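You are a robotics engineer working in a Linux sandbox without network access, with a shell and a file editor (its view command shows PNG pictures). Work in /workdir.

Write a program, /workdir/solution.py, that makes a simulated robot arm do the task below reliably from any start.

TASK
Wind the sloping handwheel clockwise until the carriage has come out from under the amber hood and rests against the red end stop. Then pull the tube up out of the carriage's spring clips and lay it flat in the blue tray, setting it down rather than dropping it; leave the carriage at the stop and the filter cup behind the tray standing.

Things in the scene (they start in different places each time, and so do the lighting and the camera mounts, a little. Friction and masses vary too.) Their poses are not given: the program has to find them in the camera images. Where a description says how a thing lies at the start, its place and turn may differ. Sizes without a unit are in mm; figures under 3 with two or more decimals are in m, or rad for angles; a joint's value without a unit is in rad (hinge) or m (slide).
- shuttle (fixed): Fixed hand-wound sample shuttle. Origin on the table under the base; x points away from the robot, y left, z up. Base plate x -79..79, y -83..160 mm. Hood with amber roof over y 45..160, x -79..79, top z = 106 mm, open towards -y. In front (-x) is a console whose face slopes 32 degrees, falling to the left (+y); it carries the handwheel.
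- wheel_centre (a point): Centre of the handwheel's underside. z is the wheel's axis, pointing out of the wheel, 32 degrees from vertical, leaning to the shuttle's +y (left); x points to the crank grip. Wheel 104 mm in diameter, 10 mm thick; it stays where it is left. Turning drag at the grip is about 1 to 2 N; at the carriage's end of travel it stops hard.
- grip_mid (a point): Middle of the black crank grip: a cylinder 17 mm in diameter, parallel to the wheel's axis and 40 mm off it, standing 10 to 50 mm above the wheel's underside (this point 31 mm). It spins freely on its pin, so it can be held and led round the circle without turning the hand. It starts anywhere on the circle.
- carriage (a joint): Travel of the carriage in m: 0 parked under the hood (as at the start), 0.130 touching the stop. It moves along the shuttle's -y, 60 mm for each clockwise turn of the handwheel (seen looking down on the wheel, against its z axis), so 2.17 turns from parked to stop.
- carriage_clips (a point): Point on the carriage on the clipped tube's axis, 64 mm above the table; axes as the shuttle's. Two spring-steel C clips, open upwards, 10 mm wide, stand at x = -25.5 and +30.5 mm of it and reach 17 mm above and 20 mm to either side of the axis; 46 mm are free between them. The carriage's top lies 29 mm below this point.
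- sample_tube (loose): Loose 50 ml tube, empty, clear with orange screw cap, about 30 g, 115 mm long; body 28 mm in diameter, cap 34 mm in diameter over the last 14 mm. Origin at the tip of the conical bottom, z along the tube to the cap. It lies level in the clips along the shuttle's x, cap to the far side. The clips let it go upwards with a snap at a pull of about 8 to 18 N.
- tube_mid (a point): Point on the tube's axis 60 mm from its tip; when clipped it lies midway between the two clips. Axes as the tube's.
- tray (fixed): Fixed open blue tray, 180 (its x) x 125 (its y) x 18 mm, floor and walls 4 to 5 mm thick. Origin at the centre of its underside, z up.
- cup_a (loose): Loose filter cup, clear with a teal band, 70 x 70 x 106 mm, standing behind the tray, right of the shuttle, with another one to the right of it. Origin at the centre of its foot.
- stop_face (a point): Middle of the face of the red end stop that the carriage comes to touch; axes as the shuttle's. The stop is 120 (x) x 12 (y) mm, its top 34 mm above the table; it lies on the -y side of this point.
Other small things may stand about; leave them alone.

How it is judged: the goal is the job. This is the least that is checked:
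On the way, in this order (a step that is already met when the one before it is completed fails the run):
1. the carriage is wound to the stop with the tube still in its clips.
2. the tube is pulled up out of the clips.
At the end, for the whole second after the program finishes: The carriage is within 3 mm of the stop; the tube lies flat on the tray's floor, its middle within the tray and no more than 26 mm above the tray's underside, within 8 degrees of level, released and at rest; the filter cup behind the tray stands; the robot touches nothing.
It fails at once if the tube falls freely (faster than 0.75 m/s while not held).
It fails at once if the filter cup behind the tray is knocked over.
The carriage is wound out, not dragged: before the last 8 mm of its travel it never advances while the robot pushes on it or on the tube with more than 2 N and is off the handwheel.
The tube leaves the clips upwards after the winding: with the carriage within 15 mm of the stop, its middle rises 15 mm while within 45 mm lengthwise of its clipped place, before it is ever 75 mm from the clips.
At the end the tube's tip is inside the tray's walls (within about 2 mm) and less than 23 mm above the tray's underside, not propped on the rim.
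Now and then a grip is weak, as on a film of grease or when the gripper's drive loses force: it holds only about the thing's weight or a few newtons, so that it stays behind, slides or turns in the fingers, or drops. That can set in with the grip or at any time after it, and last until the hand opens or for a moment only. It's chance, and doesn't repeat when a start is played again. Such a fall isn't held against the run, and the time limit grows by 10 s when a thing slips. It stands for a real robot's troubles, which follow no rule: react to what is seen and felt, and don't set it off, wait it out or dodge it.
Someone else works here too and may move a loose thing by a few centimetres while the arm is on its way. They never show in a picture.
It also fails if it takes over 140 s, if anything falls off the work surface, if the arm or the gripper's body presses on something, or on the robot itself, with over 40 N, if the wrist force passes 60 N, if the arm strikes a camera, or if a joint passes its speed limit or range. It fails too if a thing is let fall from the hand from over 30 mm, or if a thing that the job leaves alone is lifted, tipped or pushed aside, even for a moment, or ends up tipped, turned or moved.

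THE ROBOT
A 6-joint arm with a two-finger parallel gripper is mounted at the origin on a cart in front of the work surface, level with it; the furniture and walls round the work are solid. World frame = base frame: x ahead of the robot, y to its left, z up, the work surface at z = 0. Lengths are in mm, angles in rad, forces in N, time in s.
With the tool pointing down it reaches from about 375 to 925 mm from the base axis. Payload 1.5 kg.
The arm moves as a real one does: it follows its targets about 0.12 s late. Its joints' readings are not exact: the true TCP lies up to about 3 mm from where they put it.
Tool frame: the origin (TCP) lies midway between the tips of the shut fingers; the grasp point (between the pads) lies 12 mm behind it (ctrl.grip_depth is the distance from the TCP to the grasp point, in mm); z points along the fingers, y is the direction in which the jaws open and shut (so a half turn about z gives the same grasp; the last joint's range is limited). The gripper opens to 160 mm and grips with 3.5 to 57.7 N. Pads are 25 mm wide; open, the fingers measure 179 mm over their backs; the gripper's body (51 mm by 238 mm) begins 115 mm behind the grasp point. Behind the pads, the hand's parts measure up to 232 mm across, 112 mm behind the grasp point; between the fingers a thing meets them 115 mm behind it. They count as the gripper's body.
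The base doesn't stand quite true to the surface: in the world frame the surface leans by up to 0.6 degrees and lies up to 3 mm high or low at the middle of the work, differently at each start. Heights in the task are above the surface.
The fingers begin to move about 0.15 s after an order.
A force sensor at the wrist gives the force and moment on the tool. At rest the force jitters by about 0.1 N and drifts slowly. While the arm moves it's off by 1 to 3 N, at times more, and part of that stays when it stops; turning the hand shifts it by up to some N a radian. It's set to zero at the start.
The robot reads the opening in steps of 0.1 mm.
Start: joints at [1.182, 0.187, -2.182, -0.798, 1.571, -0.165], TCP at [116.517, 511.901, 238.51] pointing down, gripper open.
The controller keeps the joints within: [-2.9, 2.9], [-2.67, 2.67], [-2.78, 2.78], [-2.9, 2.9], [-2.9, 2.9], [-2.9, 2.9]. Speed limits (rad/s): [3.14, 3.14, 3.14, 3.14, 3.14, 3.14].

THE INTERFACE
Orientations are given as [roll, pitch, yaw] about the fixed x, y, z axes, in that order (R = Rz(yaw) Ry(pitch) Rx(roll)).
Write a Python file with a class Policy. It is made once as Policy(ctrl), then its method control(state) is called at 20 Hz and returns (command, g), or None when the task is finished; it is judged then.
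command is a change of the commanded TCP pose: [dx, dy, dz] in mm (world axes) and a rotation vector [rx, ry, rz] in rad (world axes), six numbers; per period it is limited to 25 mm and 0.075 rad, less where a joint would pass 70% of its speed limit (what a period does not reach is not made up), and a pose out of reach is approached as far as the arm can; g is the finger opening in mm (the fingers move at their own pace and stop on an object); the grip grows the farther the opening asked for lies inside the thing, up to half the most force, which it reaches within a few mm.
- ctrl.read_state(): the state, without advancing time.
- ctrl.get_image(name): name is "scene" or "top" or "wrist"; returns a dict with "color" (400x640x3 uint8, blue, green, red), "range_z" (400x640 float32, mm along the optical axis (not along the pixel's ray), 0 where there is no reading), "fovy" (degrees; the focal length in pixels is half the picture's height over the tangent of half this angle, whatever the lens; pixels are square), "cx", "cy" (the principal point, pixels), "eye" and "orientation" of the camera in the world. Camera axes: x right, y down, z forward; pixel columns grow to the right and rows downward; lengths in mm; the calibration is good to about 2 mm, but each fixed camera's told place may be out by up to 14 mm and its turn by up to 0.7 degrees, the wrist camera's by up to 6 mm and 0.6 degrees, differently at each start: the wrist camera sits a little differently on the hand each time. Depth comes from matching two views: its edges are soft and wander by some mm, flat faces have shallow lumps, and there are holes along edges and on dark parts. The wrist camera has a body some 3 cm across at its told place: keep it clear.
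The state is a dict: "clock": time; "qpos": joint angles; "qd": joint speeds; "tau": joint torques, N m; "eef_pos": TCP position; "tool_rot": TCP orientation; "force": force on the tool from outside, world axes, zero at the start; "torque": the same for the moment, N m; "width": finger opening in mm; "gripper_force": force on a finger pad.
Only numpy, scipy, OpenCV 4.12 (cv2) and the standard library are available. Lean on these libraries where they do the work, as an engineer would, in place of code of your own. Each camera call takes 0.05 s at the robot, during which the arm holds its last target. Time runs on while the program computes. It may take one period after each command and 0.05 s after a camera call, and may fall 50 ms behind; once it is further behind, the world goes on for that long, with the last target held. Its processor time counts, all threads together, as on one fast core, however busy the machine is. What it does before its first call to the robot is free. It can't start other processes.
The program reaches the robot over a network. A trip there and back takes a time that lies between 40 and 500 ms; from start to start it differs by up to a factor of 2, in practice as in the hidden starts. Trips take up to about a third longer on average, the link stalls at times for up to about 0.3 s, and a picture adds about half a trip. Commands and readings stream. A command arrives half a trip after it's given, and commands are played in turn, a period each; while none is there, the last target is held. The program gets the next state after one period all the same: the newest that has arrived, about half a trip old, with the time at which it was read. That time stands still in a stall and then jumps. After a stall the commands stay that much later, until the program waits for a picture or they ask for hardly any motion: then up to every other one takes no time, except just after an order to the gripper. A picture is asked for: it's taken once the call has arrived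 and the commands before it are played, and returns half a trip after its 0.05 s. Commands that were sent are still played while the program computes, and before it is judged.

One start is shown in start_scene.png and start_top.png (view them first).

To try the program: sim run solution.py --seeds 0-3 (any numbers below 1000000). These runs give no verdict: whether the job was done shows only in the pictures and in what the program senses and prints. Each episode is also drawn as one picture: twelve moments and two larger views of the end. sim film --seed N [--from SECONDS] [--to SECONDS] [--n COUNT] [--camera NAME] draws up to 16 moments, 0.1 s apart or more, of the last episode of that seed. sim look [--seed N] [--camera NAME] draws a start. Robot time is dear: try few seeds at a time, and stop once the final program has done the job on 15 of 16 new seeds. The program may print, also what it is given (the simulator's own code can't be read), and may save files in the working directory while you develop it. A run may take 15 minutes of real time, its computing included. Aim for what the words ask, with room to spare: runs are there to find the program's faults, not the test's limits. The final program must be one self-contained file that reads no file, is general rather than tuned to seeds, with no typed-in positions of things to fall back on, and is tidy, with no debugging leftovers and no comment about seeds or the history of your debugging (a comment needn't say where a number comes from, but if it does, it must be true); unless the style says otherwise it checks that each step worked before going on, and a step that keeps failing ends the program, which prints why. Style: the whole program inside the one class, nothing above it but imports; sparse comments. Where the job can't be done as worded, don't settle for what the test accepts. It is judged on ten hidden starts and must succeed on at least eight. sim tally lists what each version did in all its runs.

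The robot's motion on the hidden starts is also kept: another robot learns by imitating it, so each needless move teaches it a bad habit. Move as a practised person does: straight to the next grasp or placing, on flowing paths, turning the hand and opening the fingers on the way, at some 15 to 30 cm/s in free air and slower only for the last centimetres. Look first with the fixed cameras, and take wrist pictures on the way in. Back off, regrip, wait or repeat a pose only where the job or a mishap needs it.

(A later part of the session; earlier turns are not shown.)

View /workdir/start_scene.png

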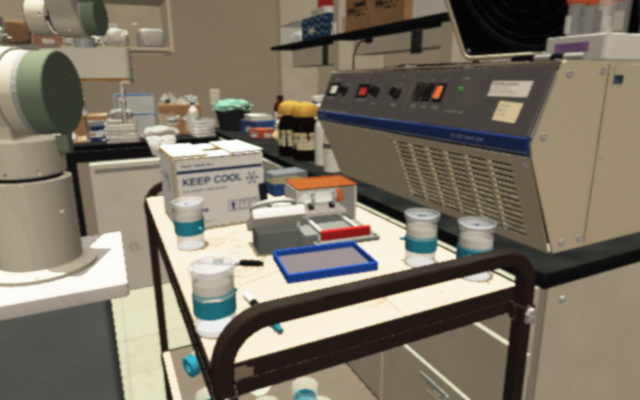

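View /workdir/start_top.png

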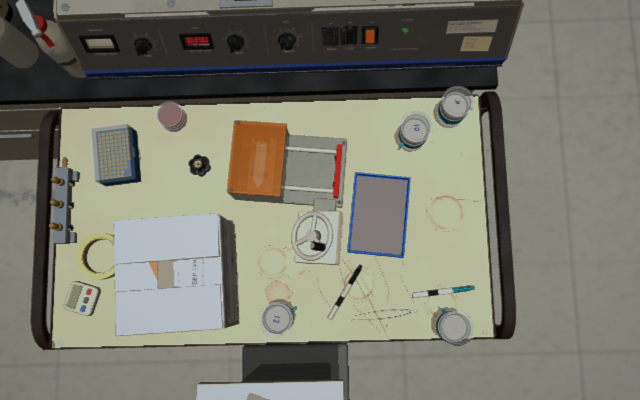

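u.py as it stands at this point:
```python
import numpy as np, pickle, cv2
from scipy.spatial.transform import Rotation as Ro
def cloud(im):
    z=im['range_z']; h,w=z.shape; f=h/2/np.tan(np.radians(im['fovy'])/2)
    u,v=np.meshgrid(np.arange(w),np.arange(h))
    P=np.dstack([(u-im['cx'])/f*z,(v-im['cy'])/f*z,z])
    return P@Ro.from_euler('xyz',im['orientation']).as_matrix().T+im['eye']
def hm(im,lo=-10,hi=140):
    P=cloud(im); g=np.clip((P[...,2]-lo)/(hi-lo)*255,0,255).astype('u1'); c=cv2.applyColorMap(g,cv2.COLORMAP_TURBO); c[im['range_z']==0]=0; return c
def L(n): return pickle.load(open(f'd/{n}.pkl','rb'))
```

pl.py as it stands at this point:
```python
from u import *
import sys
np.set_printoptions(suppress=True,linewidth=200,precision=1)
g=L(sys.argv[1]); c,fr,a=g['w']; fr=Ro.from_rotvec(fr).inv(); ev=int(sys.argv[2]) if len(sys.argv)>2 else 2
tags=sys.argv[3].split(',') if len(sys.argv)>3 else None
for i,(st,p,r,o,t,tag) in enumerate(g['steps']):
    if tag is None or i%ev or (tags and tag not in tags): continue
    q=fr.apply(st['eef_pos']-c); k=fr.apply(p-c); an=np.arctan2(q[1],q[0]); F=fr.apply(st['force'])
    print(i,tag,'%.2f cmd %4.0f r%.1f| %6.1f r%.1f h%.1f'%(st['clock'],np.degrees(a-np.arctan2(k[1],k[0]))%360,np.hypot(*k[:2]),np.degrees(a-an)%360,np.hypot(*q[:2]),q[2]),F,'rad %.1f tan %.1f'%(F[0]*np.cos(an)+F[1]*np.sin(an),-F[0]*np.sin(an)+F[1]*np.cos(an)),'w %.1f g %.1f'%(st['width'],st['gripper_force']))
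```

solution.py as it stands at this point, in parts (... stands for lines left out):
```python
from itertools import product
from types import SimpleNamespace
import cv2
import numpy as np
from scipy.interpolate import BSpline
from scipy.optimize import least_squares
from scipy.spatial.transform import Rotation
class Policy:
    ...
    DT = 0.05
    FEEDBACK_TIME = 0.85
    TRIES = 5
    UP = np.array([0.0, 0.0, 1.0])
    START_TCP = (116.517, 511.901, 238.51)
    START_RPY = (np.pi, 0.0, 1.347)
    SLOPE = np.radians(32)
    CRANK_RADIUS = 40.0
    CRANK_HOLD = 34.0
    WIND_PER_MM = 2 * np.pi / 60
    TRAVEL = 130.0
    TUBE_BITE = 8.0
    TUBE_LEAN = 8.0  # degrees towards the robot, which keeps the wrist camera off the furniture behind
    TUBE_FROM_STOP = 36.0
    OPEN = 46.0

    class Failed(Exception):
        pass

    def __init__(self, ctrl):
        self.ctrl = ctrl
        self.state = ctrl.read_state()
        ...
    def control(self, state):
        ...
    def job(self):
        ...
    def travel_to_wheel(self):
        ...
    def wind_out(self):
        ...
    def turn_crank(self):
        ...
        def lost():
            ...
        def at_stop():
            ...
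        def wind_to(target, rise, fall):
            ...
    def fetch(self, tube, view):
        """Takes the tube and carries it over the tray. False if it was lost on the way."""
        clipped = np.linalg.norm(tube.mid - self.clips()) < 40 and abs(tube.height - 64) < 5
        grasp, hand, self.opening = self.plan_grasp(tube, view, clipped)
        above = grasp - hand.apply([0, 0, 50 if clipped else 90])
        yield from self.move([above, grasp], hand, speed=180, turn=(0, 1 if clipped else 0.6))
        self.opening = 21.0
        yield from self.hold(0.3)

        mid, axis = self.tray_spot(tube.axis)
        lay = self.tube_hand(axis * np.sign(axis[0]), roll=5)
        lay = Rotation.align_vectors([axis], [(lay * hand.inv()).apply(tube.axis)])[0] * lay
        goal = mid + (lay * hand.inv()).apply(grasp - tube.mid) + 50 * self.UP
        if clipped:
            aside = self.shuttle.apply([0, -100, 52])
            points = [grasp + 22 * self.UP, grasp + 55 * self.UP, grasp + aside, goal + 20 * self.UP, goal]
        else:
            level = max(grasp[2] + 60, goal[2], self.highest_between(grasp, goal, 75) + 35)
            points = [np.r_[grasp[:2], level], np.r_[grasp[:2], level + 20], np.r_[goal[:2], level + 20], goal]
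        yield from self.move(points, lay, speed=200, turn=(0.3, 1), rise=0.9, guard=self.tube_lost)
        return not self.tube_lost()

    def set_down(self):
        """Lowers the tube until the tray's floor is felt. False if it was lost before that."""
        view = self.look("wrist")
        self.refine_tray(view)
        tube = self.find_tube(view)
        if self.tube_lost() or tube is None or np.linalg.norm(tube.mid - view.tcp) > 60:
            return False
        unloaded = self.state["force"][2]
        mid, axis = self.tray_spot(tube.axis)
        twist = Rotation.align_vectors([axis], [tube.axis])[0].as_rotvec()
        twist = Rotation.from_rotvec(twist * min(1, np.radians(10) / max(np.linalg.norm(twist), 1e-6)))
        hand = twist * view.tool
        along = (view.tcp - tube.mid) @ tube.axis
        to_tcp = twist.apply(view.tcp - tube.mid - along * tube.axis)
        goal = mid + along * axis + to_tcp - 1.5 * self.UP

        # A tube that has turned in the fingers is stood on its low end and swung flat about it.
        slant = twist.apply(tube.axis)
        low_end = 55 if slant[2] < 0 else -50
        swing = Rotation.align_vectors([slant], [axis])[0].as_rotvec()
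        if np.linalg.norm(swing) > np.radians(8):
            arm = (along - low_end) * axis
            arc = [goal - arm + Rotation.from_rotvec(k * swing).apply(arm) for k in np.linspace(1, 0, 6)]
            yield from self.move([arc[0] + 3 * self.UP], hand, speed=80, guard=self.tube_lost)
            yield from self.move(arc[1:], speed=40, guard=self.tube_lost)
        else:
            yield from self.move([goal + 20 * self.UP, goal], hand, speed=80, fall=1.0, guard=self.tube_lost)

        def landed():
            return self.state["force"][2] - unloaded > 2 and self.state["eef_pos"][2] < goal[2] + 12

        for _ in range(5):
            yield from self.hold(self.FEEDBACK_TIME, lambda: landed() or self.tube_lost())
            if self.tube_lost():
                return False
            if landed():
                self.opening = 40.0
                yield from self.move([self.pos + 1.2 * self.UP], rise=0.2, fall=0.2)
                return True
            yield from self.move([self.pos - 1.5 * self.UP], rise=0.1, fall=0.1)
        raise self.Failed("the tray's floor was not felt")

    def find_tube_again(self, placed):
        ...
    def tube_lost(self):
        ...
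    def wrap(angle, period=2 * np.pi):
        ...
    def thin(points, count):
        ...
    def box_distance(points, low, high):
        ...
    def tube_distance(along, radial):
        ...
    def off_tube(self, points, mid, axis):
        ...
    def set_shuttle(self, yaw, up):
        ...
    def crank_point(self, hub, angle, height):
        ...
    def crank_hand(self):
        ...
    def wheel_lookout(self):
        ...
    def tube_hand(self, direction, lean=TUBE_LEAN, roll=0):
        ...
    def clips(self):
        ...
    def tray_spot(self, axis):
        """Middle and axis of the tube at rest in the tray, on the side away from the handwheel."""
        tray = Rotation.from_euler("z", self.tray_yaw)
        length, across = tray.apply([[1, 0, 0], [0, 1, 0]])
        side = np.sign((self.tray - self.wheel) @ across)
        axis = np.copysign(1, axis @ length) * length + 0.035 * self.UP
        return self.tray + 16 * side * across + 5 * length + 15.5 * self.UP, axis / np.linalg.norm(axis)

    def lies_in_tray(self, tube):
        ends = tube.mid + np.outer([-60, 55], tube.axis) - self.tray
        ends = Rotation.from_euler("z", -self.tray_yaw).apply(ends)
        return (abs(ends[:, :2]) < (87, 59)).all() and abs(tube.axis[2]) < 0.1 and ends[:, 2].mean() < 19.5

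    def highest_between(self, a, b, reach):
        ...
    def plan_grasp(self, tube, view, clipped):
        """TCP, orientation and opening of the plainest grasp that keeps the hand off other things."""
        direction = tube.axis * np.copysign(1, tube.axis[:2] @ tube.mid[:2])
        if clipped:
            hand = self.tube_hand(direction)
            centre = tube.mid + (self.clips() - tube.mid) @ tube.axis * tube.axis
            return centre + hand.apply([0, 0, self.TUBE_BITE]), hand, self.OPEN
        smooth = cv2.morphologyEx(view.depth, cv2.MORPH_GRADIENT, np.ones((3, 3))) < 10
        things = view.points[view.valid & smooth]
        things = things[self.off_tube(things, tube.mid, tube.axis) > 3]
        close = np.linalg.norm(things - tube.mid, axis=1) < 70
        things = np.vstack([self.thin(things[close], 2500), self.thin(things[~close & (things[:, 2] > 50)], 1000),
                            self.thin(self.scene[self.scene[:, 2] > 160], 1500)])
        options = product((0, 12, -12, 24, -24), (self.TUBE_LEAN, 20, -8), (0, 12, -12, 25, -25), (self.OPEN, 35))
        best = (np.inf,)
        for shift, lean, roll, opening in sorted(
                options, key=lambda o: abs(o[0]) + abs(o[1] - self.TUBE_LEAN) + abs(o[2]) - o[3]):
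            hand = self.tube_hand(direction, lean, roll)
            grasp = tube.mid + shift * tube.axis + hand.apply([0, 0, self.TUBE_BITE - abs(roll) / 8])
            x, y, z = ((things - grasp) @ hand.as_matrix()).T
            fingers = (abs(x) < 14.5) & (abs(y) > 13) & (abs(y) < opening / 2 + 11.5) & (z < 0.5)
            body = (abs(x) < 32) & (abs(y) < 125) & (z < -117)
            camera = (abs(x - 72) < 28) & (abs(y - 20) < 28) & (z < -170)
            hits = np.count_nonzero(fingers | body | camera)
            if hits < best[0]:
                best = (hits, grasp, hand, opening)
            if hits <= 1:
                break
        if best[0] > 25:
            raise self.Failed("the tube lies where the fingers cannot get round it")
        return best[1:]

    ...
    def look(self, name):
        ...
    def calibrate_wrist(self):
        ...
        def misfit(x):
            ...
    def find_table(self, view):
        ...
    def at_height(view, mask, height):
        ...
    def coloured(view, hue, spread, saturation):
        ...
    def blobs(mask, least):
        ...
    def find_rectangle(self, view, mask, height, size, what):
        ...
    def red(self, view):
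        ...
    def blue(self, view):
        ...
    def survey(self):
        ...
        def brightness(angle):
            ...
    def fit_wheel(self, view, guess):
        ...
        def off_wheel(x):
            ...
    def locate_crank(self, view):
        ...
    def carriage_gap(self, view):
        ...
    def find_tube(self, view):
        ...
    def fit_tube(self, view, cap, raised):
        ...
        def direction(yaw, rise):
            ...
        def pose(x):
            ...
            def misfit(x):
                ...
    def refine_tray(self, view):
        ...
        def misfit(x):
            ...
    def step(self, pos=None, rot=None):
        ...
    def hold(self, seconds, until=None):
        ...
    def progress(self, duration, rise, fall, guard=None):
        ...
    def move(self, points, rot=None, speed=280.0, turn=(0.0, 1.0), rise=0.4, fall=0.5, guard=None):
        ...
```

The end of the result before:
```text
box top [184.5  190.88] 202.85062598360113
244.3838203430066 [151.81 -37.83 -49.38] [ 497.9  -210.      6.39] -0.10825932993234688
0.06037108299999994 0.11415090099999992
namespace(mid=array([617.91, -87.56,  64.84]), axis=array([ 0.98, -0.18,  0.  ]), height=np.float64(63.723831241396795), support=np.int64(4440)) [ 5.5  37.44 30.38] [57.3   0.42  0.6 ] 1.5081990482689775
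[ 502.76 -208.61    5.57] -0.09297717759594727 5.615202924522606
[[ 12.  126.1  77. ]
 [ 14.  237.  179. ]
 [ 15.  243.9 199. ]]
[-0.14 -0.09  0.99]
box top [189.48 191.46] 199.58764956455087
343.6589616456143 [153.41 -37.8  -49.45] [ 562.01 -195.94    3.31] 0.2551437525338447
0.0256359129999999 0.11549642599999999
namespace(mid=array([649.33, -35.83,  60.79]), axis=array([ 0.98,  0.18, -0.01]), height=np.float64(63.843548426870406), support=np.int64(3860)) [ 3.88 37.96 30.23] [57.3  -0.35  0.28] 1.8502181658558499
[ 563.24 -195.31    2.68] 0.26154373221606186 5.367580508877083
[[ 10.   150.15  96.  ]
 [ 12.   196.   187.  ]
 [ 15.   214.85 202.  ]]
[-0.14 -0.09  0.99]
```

```bash
cd /workdir; sed -i 's/TUBE_FROM_STOP = 36.0/TUBE_FROM_STOP = 37.8/' solution.py
cat > wrap.txt <<'E'


import pickle as _pk, os as _os, time as _t
_Base = Policy
class _Ctrl:
    def __init__(s, c, log): s.c=c; s.log=log; s.grip_depth=c.grip_depth
    def read_state(s): return s.c.read_state()
    def get_image(s, n):
        im=s.c.get_image(n); s.log['ims'].append((n,im,len(s.log['steps']),s.c.read_state())); return im
class Policy(_Base):
    def __init__(s, ctrl):
        s._log={'ims':[],'steps':[]}; np.set_printoptions(suppress=True,precision=1,linewidth=200)
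        super().__init__(_Ctrl(ctrl,s._log))
    def control(s, st):
        t=_t.process_time()
        try: r=super().control(st)
        except BaseException:
            s._save(); raise
        g=s.script; names=[]
        while g is not None and g.gi_frame is not None: names.append(g.gi_code.co_name); g=g.gi_yieldfrom
        s._log['steps'].append((st,s.pos.copy(),s.rot.as_rotvec(),s.opening,_t.process_time()-t,'/'.join(names[1:-1])))
        if r is None: s._save()
        return r
    def carriage_gap(s,v):
        g=super().carriage_gap(v); print('gap %.1f'%g,'tube',s.shuttle.inv().apply(v.tube.mid-s.clips())); return g
    def lies_in_tray(s,t):
        R=Rotation.from_euler('z',-s.tray_yaw); print('t=%.1f tube in tray frame'%s.state['clock'],R.apply(t.mid-s.tray),R.apply(t.axis)*57.3); return super().lies_in_tray(t)
    def _save(s):
        if hasattr(s,'wheel'): s._log['w']=(s.wheel+s.crank_hand().apply([0,0,11.5]),s.frame.as_rotvec(),(getattr(s,'end_angle',0) or 0)+130*s.WIND_PER_MM)
        pk={}
        for st,_,_,_,_,tag in s._log['steps']:
            k=[x for x in tag.split('/') if x not in('move','hold','wind_to','')]; k=k[-1] if k else '-'; pk[k]=max(pk.get(k,0),round(float(np.linalg.norm(st['force'])),1))
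        e=[im for n,im,_,_ in s._log['ims'] if n=='top'][0]['eye']
        f='d/r%d.pkl'%(int(abs(e[0]*e[1])*10)%100000); _pk.dump(s._log,open(f,'wb')); print('log',f,pk,'wheel',getattr(s,'wheel',0))
E
cat > tl.py <<'E'
from u import *
import sys
np.set_printoptions(suppress=True,linewidth=200,precision=1)
g=L(sys.argv[1]); ev=int(sys.argv[2]); tags=sys.argv[3].split(',')
for i,(st,p,r,o,t,tag) in enumerate(g['steps']):
    if i%ev==0 and any(k in tag for k in tags): print(i,tag,'%.2f'%st['clock'],p,o,'|',st['eef_pos'],st['force'],'w %.1f g %.1f'%(st['width'],st['gripper_force']))
E
cat solution.py wrap.txt > dev.py; sim run dev.py --seeds 0-2
```

```text
seed 0: ran (25.69 s, 0.33 s of it while the program computed)
  peaks (forces smoothed over 0.04 s; joint_speed as a share of its limit): {'wrist_N': 10.59, 'joint_speed': 0.4}
  printed:
    gap -0.2 tube [ 4.  -1.1  0.5]
    t=24.1 tube in tray frame [  5.8 -16.3  13.5] [57.3  0.1  2.3]
    Done: the tube lies in the tray.
    log d/r91881.pkl {'travel_to_wheel': 2.6, 'turn_crank': 10.5, 'wind_out': 10.4, 'fetch': 8.5, 'set_down': 5.1, 'find_tube_again': 6.2, '-': 1.7} wheel [463.6 -57.2  85. ]
seed 1: ran (24.11 s, 0.33 s of it while the program computed)
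  peaks (forces smoothed over 0.04 s; joint_speed as a share of its limit): {'wrist_N': 12.25, 'joint_speed': 0.42}
  printed:
    gap -0.1 tube [ 1.4 -0.6  0.2]
    t=22.6 tube in tray frame [  6.1 -16.8  13.7] [57.3 -0.3  2. ]
    Done: the tube lies in the tray.
    log d/r90368.pkl {'travel_to_wheel': 2.4, 'turn_crank': 13.0, 'wind_out': 7.1, 'fetch': 9.6, 'set_down': 6.6, 'find_tube_again': 6.4, '-': 0.8} wheel [495.2 -64.2  82.1]
seed 2: ran (25.64 s, 0.38 s of it while the program computed)
  peaks (forces smoothed over 0.04 s; joint_speed as a share of its limit): {'wrist_N': 9.59, 'joint_speed': 0.4}; upsets: ['cup_a was moved 19 mm at 16.1 s']
  printed:
    gap -0.3 tube [ 2.9 -0.8  0.4]
    t=24.1 tube in tray frame [  5.9 -15.9  13.3] [57.2 -0.5  2.5]
    Done: the tube lies in the tray.
    log d/r33920.pkl {'travel_to_wheel': 2.1, 'turn_crank': 9.9, 'wind_out': 9.8, 'fetch': 8.6, 'set_down': 4.9, 'find_tube_again': 6.3, '-': 0.7} wheel [499.2 -92.4  81.7]
seed 0 drawn, picture: /workdir/pics/film_14_0.png
seed 1 drawn, picture: /workdir/pics/film_14_1.png
seed 2 drawn, picture: /workdir/pics/film_14_2.png
3 run
```

```bash
cd /workdir; python3 pl.py r90368 4 turn_crank/wind_to,turn_crank/hold,turn_crank; python3 tl.py r90368 2 fetch,set_down,again
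```

View /workdir/pics/film_14_2.png

```text
244 fetch/move 14.31 [634.  -30.3 144.9] 46.0 | [633.6 -30.3 145.9] [-0.9  0.2  0. ] w 46.0 g 0.0
246 fetch/move 14.40 [635.  -31.1 139.7] 46.0 | [633.7 -30.3 146. ] [-1.1  0.1 -0. ] w 46.0 g 0.0
248 fetch/move 14.51 [637.2 -32.6 128.2] 46.0 | [633.9 -30.2 146.1] [-1.   0.3 -0.2] w 46.0 g 0.0
250 fetch/move 14.60 [640.1 -34.3 112.1] 46.0 | [633.8 -30.2 145.9] [-1.   0.2 -0.2] w 46.0 g 0.0
252 fetch/move 14.70 [642.9 -35.4  95.2] 46.0 | [633.9 -30.2 145.8] [-0.9  0.2 -0. ] w 46.0 g 0.0
254 fetch/move 14.80 [645.4 -36.   78.8] 46.0 | [635.  -30.3 144.7] [-1.   0.1  0.7] w 46.0 g 0.0
256 fetch/move 14.91 [647.4 -36.1  65.3] 46.0 | [637.1 -30.6 137.7] [-1.1  0.3  1.6] w 46.0 g 0.0
258 fetch/move 15.01 [648.6 -36.   56.8] 46.0 | [639.  -32.3 123.6] [-1.1 -0.7  0.9] w 46.0 g 0.0
260 fetch/move 15.11 [649.1 -35.9  53.3] 46.0 | [641.1 -33.8 106.2] [-1.  -0.7  0.2] w 46.0 g 0.0
262 fetch/move 15.20 [649.2 -35.9  52.7] 46.0 | [643.3 -34.8  90. ] [-1.1 -0.5 -1. ] w 46.0 g 0.0
264 fetch/hold 15.31 [649.2 -35.9  52.7] 21.0 | [645.4 -35.2  72.3] [-1.   0.2 -1.2] w 46.0 g 0.0
266 fetch/hold 15.41 [649.2 -35.9  52.7] 21.0 | [646.4 -35.2  60. ] [-0.6  0.  -0.7] w 46.0 g 0.0
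268 fetch/hold 15.51 [649.2 -35.9  52.7] 21.0 | [647.7 -35.4  53.8] [-0.7  0.2 -0.9] w 46.0 g 0.0
270 fetch/move 15.60 [649.2 -35.9  52.9] 21.0 | [648.7 -35.5  52.4] [-1.1 -0.2 -0.6] w 46.0 g 0.0
272 fetch/move 15.71 [649.2 -35.9  54.3] 21.0 | [649.7 -35.7  53.2] [-1.1  0.1  0.2] w 46.0 g 0.0
274 fetch/move 15.81 [649.2 -35.9  57.9] 21.0 | [649.4 -35.6  53. ] [-1.1  0.3 -0.4] w 36.4 g 0.0
276 fetch/move 15.91 [649.2 -35.9  64.5] 21.0 | [649.6 -35.8  53.1] [-1.3  0.2 -0.1] w 27.3 g 28.8
278 fetch/move 16.01 [649.2 -35.9  74.5] 21.0 | [649.6 -35.8  53.1] [-1.3 -0.  -0. ] w 27.3 g 28.8
280 fetch/move 16.11 [649.2 -35.9  87.9] 21.0 | [649.6 -35.9  53.5] [-1.4 -0.4 -0.6] w 27.3 g 28.8
282 fetch/move 16.21 [650.5 -43.  101.2] 21.0 | [649.2 -35.9  54.8] [-0.7 -0.1 -3. ] w 27.3 g 28.8
284 fetch/move 16.31 [653.9 -60.6 105.5] 21.0 | [647.3 -35.9  57.3] [-2.1 -1.2 -5.6] w 27.3 g 28.8
286 fetch/move 16.40 [657.7 -80.  106.2] 21.0 | [646.7 -36.1  63.6] [-2.6 -1.4 -5.4] w 27.3 g 28.9
288 fetch/move 16.51 [660.2 -99.8 105.4] 21.0 | [650.7 -35.9  79.6] [-0.7 -0.4  0.1] w 27.3 g 28.8
290 fetch/move 16.61 [ 657.8 -119.5  103.6] 21.0 | [650.6 -36.3  93.5] [-1.1  1.1 -0.7] w 27.3 g 28.8
292 fetch/move 16.71 [ 650.3 -137.8  100.9] 21.0 | [653.5 -45.4 106. ] [-1.2  1.9  1.1] w 27.3 g 28.8
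294 fetch/move 16.81 [ 638.8 -153.8   97.6] 21.0 | [656.7 -64.5 109.2] [-0.9  0.8  0.2] w 27.3 g 28.8
296 fetch/move 16.89 [ 624.8 -167.4   94. ] 21.0 | [658.7 -81.3 108.1] [-0.3  0.1 -0.3] w 27.3 g 28.8
298 fetch/move 17.01 [ 609.4 -179.5   90. ] 21.0 | [ 660.4 -105.2  106.6] [ 0.1 -0.2  0.1] w 27.3 g 28.8
300 fetch/move 17.10 [ 594.2 -191.2   84.7] 21.0 | [ 657.3 -123.4  104.7] [-0.6  0.4 -0.6] w 27.3 g 28.8
302 fetch/move 17.21 [ 581.1 -201.3   77.6] 21.0 | [ 648.8 -143.3  101.7] [-0.6  0.1 -0.4] w 27.3 g 28.8
304 fetch/move 17.31 [ 573.2 -207.3   69.3] 21.0 | [ 636.  -158.6   97.2] [-0.2 -0.4 -1.5] w 27.3 g 28.8
306 fetch/move 17.41 [ 571. -209.   63.] 21.0 | [ 621.6 -171.9   93.5] [-1.1 -0.6 -0.7] w 27.3 g 28.8
308 fetch/move 17.51 [ 570.9 -209.1   61. ] 21.0 | [ 606.5 -184.    89.5] [-0.7 -0.2 -0.7] w 27.3 g 28.8
310 set_down/move 17.61 [ 570.9 -209.1   60.9] 21.0 | [ 591.9 -195.7   84.4] [-2.4 -0.2 -0.2] w 27.3 g 28.8
312 set_down/move 18.30 [ 571.  -209.2   59.7] 21.0 | [ 571.2 -209.2   61. ] [-0.7 -0.1 -0.3] w 27.3 g 28.8
314 set_down/move 18.40 [ 571.2 -209.2   55.8] 21.0 | [ 571.  -209.2   60.9] [-0.7 -0.3 -0.3] w 27.3 g 28.8
316 set_down/move 18.50 [ 571.6 -209.3   49.2] 21.0 | [ 571.  -209.1   60.9] [-1.  -0.3 -0.2] w 27.3 g 28.8
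318 set_down/move 18.60 [ 572.  -209.4   41.4] 21.0 | [ 571.  -209.1   60.9] [-1.1 -0.2 -0.3] w 27.3 g 28.8
320 set_down/move 18.69 [ 572.3 -209.5   34. ] 21.0 | [ 571.  -209.2   61. ] [-0.9 -0.3 -0.4] w 27.3 g 28.8
322 set_down/move 18.79 [ 572.5 -209.5   27.3] 21.0 | [ 571.7 -209.5   60.1] [-0.8 -0.2  0.6] w 27.3 g 28.8
324 set_down/move 18.90 [ 572.6 -209.6   21.6] 21.0 | [ 571.2 -209.2   54.2] [-0.9 -0.4  0.4] w 27.3 g 28.8
326 set_down/move 18.98 [ 572.7 -209.6   17.1] 21.0 | [ 571.4 -209.3   47.9] [-1.1  0.2 -0.1] w 27.3 g 28.8
328 set_down/move 19.10 [ 572.8 -209.6   13.8] 21.0 | [ 571.6 -209.2   38.2] [-0.9  0.3 -0.7] w 27.3 g 28.8
330 set_down/move 19.19 [ 572.8 -209.6   11.6] 21.0 | [ 571.9 -209.3   31.5] [-1.  -0.2 -0.6] w 27.3 g 28.8
332 set_down/move 19.30 [ 572.8 -209.6   10.5] 21.0 | [ 572.3 -209.4   24.8] [-0.8 -0.2 -0.9] w 27.3 g 28.8
334 set_down/move 19.40 [ 572.8 -209.6   10. ] 21.0 | [ 572.4 -209.5   19.9] [-0.6 -0.5 -0.7] w 27.3 g 28.8
336 set_down/move 19.50 [ 572.8 -209.6   10. ] 21.0 | [ 572.7 -209.6   16.2] [-1.  -0.  -0.2] w 27.3 g 28.8
338 set_down/hold 19.59 [ 572.8 -209.6   10. ] 21.0 | [ 572.8 -209.6   13.4] [-1.  -0.3 -0.6] w 27.3 g 28.8
340 set_down/hold 19.69 [ 572.8 -209.6   10. ] 21.0 | [ 572.8 -209.6   11.5] [-1.3 -0.3 -0.2] w 27.3 g 28.8
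342 set_down/hold 19.80 [ 572.8 -209.6   10. ] 21.0 | [ 572.9 -209.6   10.5] [-0.8 -0.4 -0.4] w 27.3 g 28.8
344 set_down/hold 19.90 [ 572.8 -209.6   10. ] 21.0 | [ 572.9 -209.6   10.3] [-1.  -0.2 -0.7] w 27.3 g 28.8
346 set_down/hold 19.99 [ 572.8 -209.6   10. ] 21.0 | [ 573.  -209.6   10.3] [-1.  -0.3 -0.5] w 27.3 g 28.8
348 set_down/hold 20.08 [ 572.8 -209.6   10. ] 21.0 | [ 573.  -209.6   10.3] [-1.  -0.3 -0.4] w 27.3 g 28.8
350 set_down/hold 20.20 [ 572.8 -209.6   10. ] 21.0 | [ 572.9 -209.6   10.2] [-1.  -0.1 -0.3] w 27.3 g 28.8
352 set_down/hold 20.30 [ 572.8 -209.6   10. ] 21.0 | [ 572.9 -209.6   10.1] [-1.1 -0.2 -0.7] w 27.3 g 28.8
354 set_down/move 20.40 [ 572.8 -209.6    9.8] 21.0 | [ 572.9 -209.6   10. ] [-1.1 -0.4 -0.6] w 27.3 g 28.8
356 set_down/move 20.50 [ 572.8 -209.6    8.5] 21.0 | [ 572.9 -209.5   10. ] [-1.  -0.2 -0.6] w 27.3 g 28.8
358 set_down/hold 20.60 [ 572.8 -209.6    8.5] 21.0 | [ 572.9 -209.5   10. ] [-1.1 -0.1 -0.6] w 27.3 g 28.8
360 set_down/hold 20.70 [ 572.8 -209.6    8.5] 21.0 | [ 572.9 -209.5   10. ] [-0.9 -0.2 -0.5] w 27.3 g 28.8
362 set_down/hold 20.80 [ 572.8 -209.6    8.5] 21.0 | [ 572.9 -209.5   10. ] [-0.9 -0.4 -0.5] w 27.3 g 28.8
364 set_down/move 20.90 [ 572.8 -209.6    8.5] 40.0 | [ 573.2 -209.6    9.7] [-1.9 -0.5  3.1] w 27.3 g 28.8
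366 set_down/move 20.99 [ 572.8 -209.6    9.4] 40.0 | [ 573.8 -210.     9.6] [-2.2  0.1  5.8] w 27.3 g 28.9
368 set_down/move 21.09 [ 572.8 -209.6    9.7] 40.0 | [ 573.9 -210.1    9.6] [-2.2  0.1  5.9] w 27.3 g 28.8
370 find_tube_again/move 21.20 [ 572.6 -209.7   10.5] 40.0 | [ 573.9 -210.1    9.6] [-2.2  0.2  6. ] w 27.3 g 28.8
372 find_tube_again/move 21.30 [ 571.8 -210.5   16.3] 40.0 | [ 573.9 -210.1    9.6] [-2.3  0.   5.9] w 27.3 g 28.8
374 find_tube_again/move 21.40 [ 569.9 -212.2   29.1] 40.0 | [ 573.5 -210.     9.2] [-0.7 -0.7 -0.2] w 29.6 g 0.0
376 find_tube_again/move 21.50 [ 567.2 -214.5   46.7] 40.0 | [ 572.8 -209.4    8.6] [-1.1  0.3 -0.4] w 38.5 g 0.0
378 find_tube_again/move 21.60 [ 564.5 -216.9   64.7] 40.0 | [ 573.2 -209.7    9.4] [-0.8 -0.1 -0.2] w 39.8 g 0.0
380 find_tube_again/move 21.70 [ 562.3 -218.8   79.3] 40.0 | [ 572.3 -209.3   10.6] [-0.8  0.  -0.7] w 40.0 g 0.0
382 find_tube_again/move 21.80 [ 560.9 -220.    88.6] 40.0 | [ 570.5 -209.7   17. ] [-0.7  0.4 -1.1] w 40.0 g 0.0
384 find_tube_again/move 21.90 [ 560.3 -220.5   92.5] 40.0 | [ 568.7 -211.9   31. ] [-1.5 -0.5 -0.6] w 40.0 g 0.0
386 find_tube_again/move 22.00 [ 560.2 -220.6   93. ] 40.0 | [ 566.6 -214.7   49.6] [-1.  -0.1 -0.4] w 40.0 g 0.0
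```

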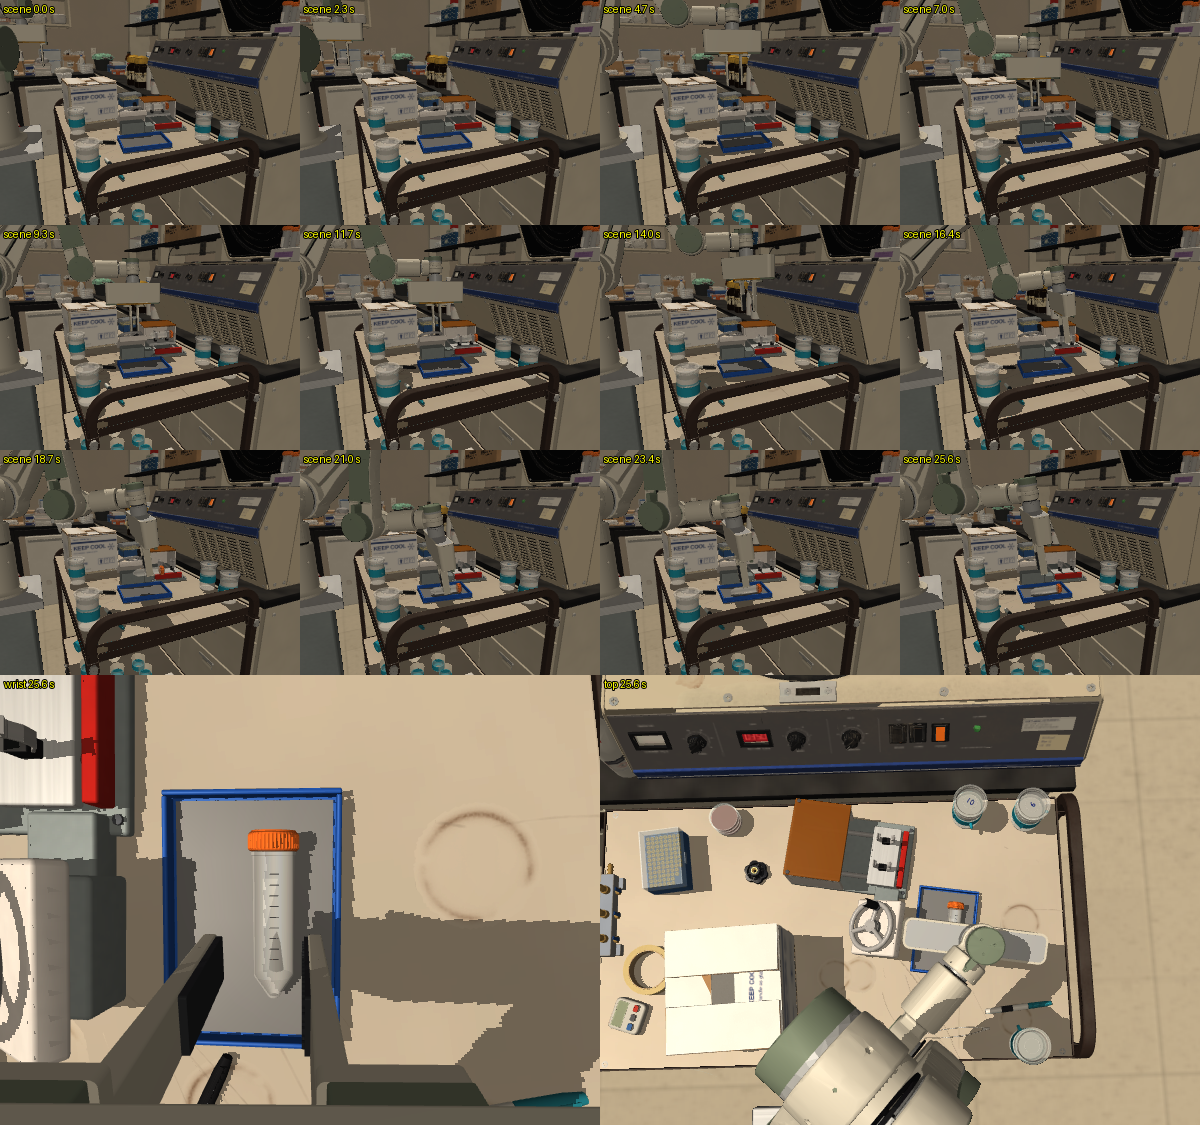

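```bash
cd /workdir; python3 - <<'E'
s=open('solution.py').read()
a=s.index("        if clipped:\n            aside"); b=s.index("        return not self.tube_lost()")
s=s[:a]+'''        level = self.tray[2] + self.CARRY_HEIGHT
        if not clipped:
            level = max(level, self.highest_between(grasp, goal, 75) + 30)
        points = [np.r_[(grasp + share * (goal - grasp))[:2], level] for share in (0, 0.25, 0.7, 1)]
        yield from self.move([grasp + 25 * self.UP, *points, goal], lay, speed=240, turn=(0.2, 1), rise=0.9,
                             guard=self.tube_lost)
'''+s[b:]
s=s.replace("    OPEN = 46.0\n","    CARRY_HEIGHT = 126.0  # takes the tube over the cups, wherever they have been put\n    OPEN = 46.0\n")
s=s.replace("15.5 * self.UP","13.6 * self.UP").replace("to_tcp - 1.5 * self.UP","to_tcp - 1.2 * self.UP").replace("ends[:, 2].mean() < 19.5","ends[:, 2].mean() < 17.5")
s=s.replace("[self.pos + 1.2 * self.UP]","[self.pos + self.UP]")
open('solution.py','w').write(s)
E
sed -i "s/(tags and tag not in tags)/(tags and not any(k in tag for k in tags))/" pl.py; python3 pl.py r90368 3 turn_crank | tail -32;  python3 pl.py r33920 2 turn_crank | tail -22
cat solution.py wrap.txt > dev.py; sim run dev.py --seeds 3-8
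```

```text
111 wind_out/turn_crank/wind_to 7.08 cmd  184 r40.0|  106.4 r40.0 h34.7 [ 4.4  3.9 -5.1] rad -5.6 tan 1.7 w 16.5 g 28.8
114 wind_out/turn_crank/wind_to 7.22 cmd  208 r40.0|  127.7 r40.1 h34.7 [ 4.9  2.5 -5.5] rad -5.5 tan 0.9 w 16.5 g 28.8
117 wind_out/turn_crank/wind_to 7.37 cmd  232 r40.0|  145.9 r40.0 h34.4 [-2.7 -3.1  4.5] rad 3.5 tan 2.1 w 16.5 g 28.8
120 wind_out/turn_crank/wind_to 7.53 cmd  256 r40.0|  174.7 r40.1 h34.1 [-7.9  0.1  9.6] rad 7.8 tan 1.4 w 16.5 g 28.8
123 wind_out/turn_crank/wind_to 7.67 cmd  280 r40.0|  200.2 r40.3 h34.2 [-4.5  1.3  7.1] rad 4.4 tan 1.5 w 16.5 g 28.8
126 wind_out/turn_crank/wind_to 7.83 cmd  304 r40.0|  224.8 r40.2 h34.3 [-3.8  3.7  6.1] rad 5.1 tan 1.4 w 16.5 g 28.8
129 wind_out/turn_crank/wind_to 7.97 cmd  328 r40.0|  249.0 r40.1 h34.3 [-1.4  4.2  3.7] rad 4.3 tan 1.0 w 16.5 g 28.8
132 wind_out/turn_crank/wind_to 8.12 cmd  352 r40.0|  273.2 r40.0 h34.3 [0.3 4.1 3. ] rad 4.0 tan 1.1 w 16.5 g 28.8
135 wind_out/turn_crank/wind_to 8.27 cmd   16 r40.0|  295.7 r39.9 h34.2 [-0.2  3.2  1.9] rad 2.3 tan 2.3 w 16.5 g 28.8
138 wind_out/turn_crank/wind_to 8.42 cmd   40 r40.0|  319.9 r39.8 h34.3 [2.  2.9 0.9] rad 3.0 tan 1.8 w 16.5 g 28.8
141 wind_out/turn_crank/wind_to 8.57 cmd   64 r40.0|  346.7 r39.7 h34.2 [2.5 2.3 0.3] rad 2.4 tan 2.4 w 16.5 g 28.8
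144 wind_out/turn_crank/wind_to 8.72 cmd   88 r40.0|   11.2 r39.8 h34.1 [0.3 2.6 1.6] rad -0.9 tan 2.5 w 16.5 g 28.8
147 wind_out/turn_crank/wind_to 8.88 cmd  112 r40.0|   34.9 r39.8 h34.1 [1.  2.  1.7] rad -0.9 tan 2.1 w 16.5 g 28.8
150 wind_out/turn_crank/wind_to 9.02 cmd  136 r40.0|   57.4 r39.8 h34.2 [1.3 2.3 0.5] rad -1.8 tan 1.9 w 16.5 g 28.8
153 wind_out/turn_crank/wind_to 9.18 cmd  160 r40.0|   82.3 r39.9 h34.3 [2.7 2.6 0.4] rad -2.9 tan 2.3 w 16.5 g 28.8
156 wind_out/turn_crank/wind_to 9.32 cmd  184 r40.0|  104.2 r40.0 h34.5 [ 3.8  3.  -2. ] rad -4.5 tan 1.8 w 16.5 g 28.8
159 wind_out/turn_crank/wind_to 9.47 cmd  208 r40.0|  127.1 r40.1 h34.6 [ 5.1  2.1 -3.4] rad -5.3 tan 1.4 w 16.5 g 28.8
162 wind_out/turn_crank/wind_to 9.62 cmd  232 r40.0|  146.9 r40.1 h34.3 [-2.1 -2.4  6.1] rad 2.7 tan 1.7 w 16.5 g 28.8
165 wind_out/turn_crank/wind_to 9.78 cmd  256 r40.0|  175.1 r40.2 h34.1 [-6.9 -0.4 11. ] rad 6.7 tan 1.7 w 16.5 g 28.9
168 wind_out/turn_crank/wind_to 9.93 cmd  280 r40.0|  200.3 r40.3 h34.1 [-4.   1.5  8.4] rad 4.1 tan 1.1 w 16.5 g 28.8
171 wind_out/turn_crank/wind_to 10.07 cmd  304 r40.0|  224.6 r40.3 h34.2 [-2.6  2.7  6.7] rad 3.6 tan 0.9 w 16.5 g 28.8
174 wind_out/turn_crank/wind_to 10.22 cmd  328 r40.0|  247.4 r40.2 h34.2 [-1.6  3.1  5.2] rad 3.3 tan 1.2 w 16.5 g 28.8
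177 wind_out/turn_crank/wind_to 10.38 cmd  352 r40.0|  272.7 r40.1 h34.1 [-0.1  3.7  5.1] rad 3.5 tan 1.2 w 16.5 g 28.8
180 wind_out/turn_crank/wind_to 10.53 cmd   16 r40.0|  296.4 r40.0 h34.1 [-0.1  2.8  3.7] rad 2.0 tan 1.9 w 16.5 g 28.8
183 wind_out/turn_crank/wind_to 10.68 cmd   38 r40.0|  320.5 r39.8 h34.2 [2.1 3.2 1.9] rad 3.2 tan 2.1 w 16.5 g 28.8
186 wind_out/turn_crank/wind_to 10.82 cmd   54 r40.0|  346.5 r39.7 h34.2 [2.8 2.7 2.5] rad 2.7 tan 2.8 w 16.5 g 28.8
189 wind_out/turn_crank/wind_to 10.97 cmd   62 r40.0|   11.3 r39.8 h34.0 [1.  1.7 3.7] rad 0.1 tan 2.0 w 16.5 g 28.8
192 wind_out/turn_crank/wind_to 11.12 cmd   64 r40.0|   33.8 r39.8 h34.1 [1.3 1.8 3.1] rad -0.6 tan 2.1 w 16.5 g 28.8
195 wind_out/turn_crank/hold 11.28 cmd   64 r40.0|   51.1 r39.8 h34.1 [0.9 1.9 3.6] rad -1.4 tan 1.6 w 16.5 g 28.8
198 wind_out/turn_crank/hold 11.43 cmd   64 r40.0|   60.6 r39.8 h34.1 [1.1 1.7 3.8] rad -1.4 tan 1.5 w 16.5 g 28.8
201 wind_out/turn_crank 11.57 cmd   64 r40.0|   62.3 r39.8 h34.3 [ 5.9  3.1 -0.6] rad -1.8 tan 6.4 w 16.5 g 28.9
204 wind_out/turn_crank 11.72 cmd   61 r40.0|   62.3 r39.8 h34.3 [ 6.1  3.2 -0.7] rad -1.8 tan 6.7 w 16.5 g 28.9
168 wind_out/turn_crank/wind_to 10.25 cmd  240 r40.0|  149.2 r40.1 h34.3 [2.1 0.5 2. ] rad -0.9 tan 1.9 w 16.5 g 28.9
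170 wind_out/turn_crank/wind_to 10.34 cmd  256 r40.0|  163.4 r40.1 h34.3 [3.  2.3 2.2] rad -3.4 tan 1.6 w 16.5 g 28.9
172 wind_out/turn_crank/wind_to 10.45 cmd  272 r40.0|  179.8 r40.1 h34.5 [ 5.8  4.2 -2.6] rad -7.1 tan 1.4 w 16.5 g 28.9
174 wind_out/turn_crank/wind_to 10.54 cmd  288 r40.0|  192.7 r40.0 h34.4 [ 5.8  2.2 -2. ] rad -6.0 tan 1.5 w 16.5 g 28.9
176 wind_out/turn_crank/wind_to 10.64 cmd  304 r40.0|  207.1 r39.8 h34.2 [ 0.5 -1.9  3.8] rad 0.2 tan 2.0 w 16.5 g 28.9
178 wind_out/turn_crank/wind_to 10.75 cmd  320 r40.0|  227.0 r39.8 h34.1 [-1.9 -1.1  6.9] rad 1.9 tan 1.1 w 16.5 g 28.9
180 wind_out/turn_crank/wind_to 10.84 cmd  336 r40.0|  242.1 r39.9 h34.0 [-0.9 -1.9  6.5] rad 0.4 tan 2.1 w 16.5 g 28.9
182 wind_out/turn_crank/wind_to 10.95 cmd  352 r40.0|  259.7 r39.9 h33.9 [-1.3 -1.2  6.9] rad 0.5 tan 1.7 w 16.5 g 28.9
184 wind_out/turn_crank/wind_to 11.05 cmd    8 r40.0|  275.7 r39.9 h33.9 [-1.8 -0.4  7.5] rad 0.8 tan 1.6 w 16.5 g 28.9
186 wind_out/turn_crank/wind_to 11.14 cmd   24 r40.0|  290.4 r40.0 h33.8 [-2.   0.1  6.6] rad 1.0 tan 1.8 w 16.5 g 28.9
188 wind_out/turn_crank/wind_to 11.24 cmd   38 r40.0|  306.2 r40.1 h33.8 [-1.9 -0.3  7.1] rad 0.1 tan 1.9 w 16.5 g 28.9
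190 wind_out/turn_crank/wind_to 11.35 cmd   49 r40.0|  323.1 r40.2 h33.8 [-2.   0.4  6.5] rad 0.2 tan 2.1 w 16.5 g 28.9
192 wind_out/turn_crank/wind_to 11.45 cmd   57 r40.0|  338.0 r40.2 h33.9 [-1.9  0.1  6.3] rad -0.6 tan 1.8 w 16.5 g 28.8
194 wind_out/turn_crank/wind_to 11.55 cmd   62 r40.0|  353.0 r40.4 h33.8 [-1.8  0.5  8.3] rad -0.6 tan 1.7 w 16.5 g 28.9
196 wind_out/turn_crank/wind_to 11.64 cmd   64 r40.0|    6.8 r40.3 h34.0 [-0.2  2.4  6.4] rad 1.4 tan 1.9 w 16.5 g 28.9
198 wind_out/turn_crank/wind_to 11.75 cmd   64 r40.0|   23.7 r40.1 h34.3 [4.3 3.7 3.9] rad 5.4 tan 1.7 w 16.5 g 28.9
200 wind_out/turn_crank/hold 11.84 cmd   64 r40.0|   37.6 r40.1 h34.4 [5.4 2.  2.1] rad 5.6 tan 1.1 w 16.5 g 28.9
202 wind_out/turn_crank/hold 11.95 cmd   64 r40.0|   50.3 r40.2 h34.4 [4.3 0.4 3.4] rad 4.3 tan 0.7 w 16.5 g 28.9
204 wind_out/turn_crank/hold 12.05 cmd   64 r40.0|   57.6 r40.3 h34.3 [3.3 0.4 3.3] rad 3.2 tan 1.0 w 16.5 g 28.9
206 wind_out/turn_crank/hold 12.15 cmd   64 r40.0|   60.6 r40.1 h34.5 [6.2 3.8 1. ] rad 5.1 tan 5.1 w 16.5 g 28.9
208 wind_out/turn_crank 12.25 cmd   63 r40.0|   61.0 r40.0 h34.7 [ 8.1  5.2 -0.9] rad 6.6 tan 7.1 w 16.5 g 28.9
210 wind_out/turn_crank 12.35 cmd   61 r40.0|   61.0 r40.0 h34.7 [ 8.3  5.2 -0.9] rad 6.8 tan 7.1 w 16.5 g 28.9
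seed 3: ran (25.81 s, 0.47 s of it while the program computed)
  peaks (forces smoothed over 0.04 s; joint_speed as a share of its limit): {'wrist_N': 18.73, 'joint_speed': 0.41}; upsets: ['cup_a was moved 25 mm at 6.7 s']
  printed:
    gap 1.4 tube [4.  0.3 0.1]
    t=24.2 tube in tray frame [  7.  -18.4  13.4] [57.2 -0.1  3. ]
    Done: the tube lies in the tray.
    log d/r18853.pkl {'travel_to_wheel': 1.8, 'turn_crank': 16.7, 'wind_out': 18.6, 'fetch': 14.5, 'set_down': 3.7, 'find_tube_again': 4.7, '-': 0.9} wheel [ 493.4 -221.6   78.5]
seed 4: ran (23.25 s, 0.35 s of it while the program computed)
  peaks (forces smoothed over 0.04 s; joint_speed as a share of its limit): {'wrist_N': 12.72, 'joint_speed': 0.41}
  printed:
    gap 1.4 tube [ 1.8  1.8 -0. ]
    t=21.7 tube in tray frame [  5.7 -16.5  13.8] [57.3  0.2  2. ]
    Done: the tube lies in the tray.
    log d/r95486.pkl {'travel_to_wheel': 4.9, 'turn_crank': 12.1, 'wind_out': 6.2, 'fetch': 13.9, 'set_down': 6.6, 'find_tube_again': 6.6, '-': 0.9} wheel [ 503.8 -161.7   85.2]
seed 5: ran (25.3 s, 0.41 s of it while the program computed)
  peaks (forces smoothed over 0.04 s; joint_speed as a share of its limit): {'wrist_N': 16.25, 'joint_speed': 0.39}
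  printed:
    gap 1.2 tube [3.6 0.9 0.5]
    t=23.7 tube in tray frame [  5.4 -16.1  13.4] [57.3 -0.1  2.3]
    Done: the tube lies in the tray.
    log d/r2516.pkl {'travel_to_wheel': 2.9, 'turn_crank': 15.9, 'wind_out': 16.0, 'fetch': 13.8, 'set_down': 4.4, 'find_tube_again': 6.3, '-': 0.7} wheel [486.7 -79.9  81.8]
seed 6: ran (25.97 s, 0.32 s of it while the program computed)
  peaks (forces smoothed over 0.04 s; joint_speed as a share of its limit): {'wrist_N': 12.07, 'joint_speed': 0.4}
  printed:
    gap -0.3 tube [ 3.5 -1.2  0. ]
    t=24.4 tube in tray frame [  5.5 -16.5  13.7] [57.3  0.   2. ]
    Done: the tube lies in the tray.
    log d/r48275.pkl {'travel_to_wheel': 2.2, 'turn_crank': 12.0, 'wind_out': 12.2, 'fetch': 8.7, 'set_down': 5.8, 'find_tube_again': 5.9, '-': 1.2} wheel [ 474.2 -162.8   84.9]
seed 7: ran (23.56 s, 0.3 s of it while the program computed)
  peaks (forces smoothed over 0.04 s; joint_speed as a share of its limit): {'wrist_N': 11.33, 'joint_speed': 0.41}
  printed:
    gap -0.5 tube [ 2.2 -0.4  0.1]
    t=22.1 tube in tray frame [  6.5 -16.2  13.4] [57.2 -0.5  2.4]
    Done: the tube lies in the tray.
    log d/r88520.pkl {'travel_to_wheel': 2.1, 'turn_crank': 11.7, 'wind_out': 11.6, 'fetch': 11.2, 'set_down': 3.9, 'find_tube_again': 5.8, '-': 1.0} wheel [ 495.5 -148.7   83.3]
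seed 8: ran (23.87 s, 0.42 s of it while the program computed)
  peaks (forces smoothed over 0.04 s; joint_speed as a share of its limit): {'wrist_N': 11.19, 'joint_speed': 0.42}; upsets: ['cup_a was moved 16 mm at 18.6 s']
  printed:
    gap -0.4 tube [ 2.  -0.3  0.1]
    t=22.3 tube in tray frame [  6.7 -16.4  13.7] [57.3 -0.3  2.1]
    Done: the tube lies in the tray.
    log d/r56205.pkl {'travel_to_wheel': 5.1, 'turn_crank': 11.6, 'wind_out': 8.3, 'fetch': 9.3, 'set_down': 5.1, 'find_tube_again': 6.3, '-': 1.3} wheel [522.7 -68.7  81.7]
seed 3 drawn, picture: /workdir/pics/film_20_3.png
seed 4 drawn, picture: /workdir/pics/film_20_4.png
seed 5 drawn, picture: /workdir/pics/film_20_5.png
seed 6 drawn, picture: /workdir/pics/film_20_6.png
seed 7 drawn, picture: /workdir/pics/film_20_7.png
seed 8 drawn, picture: /workdir/pics/film_20_8.png
6 run
```

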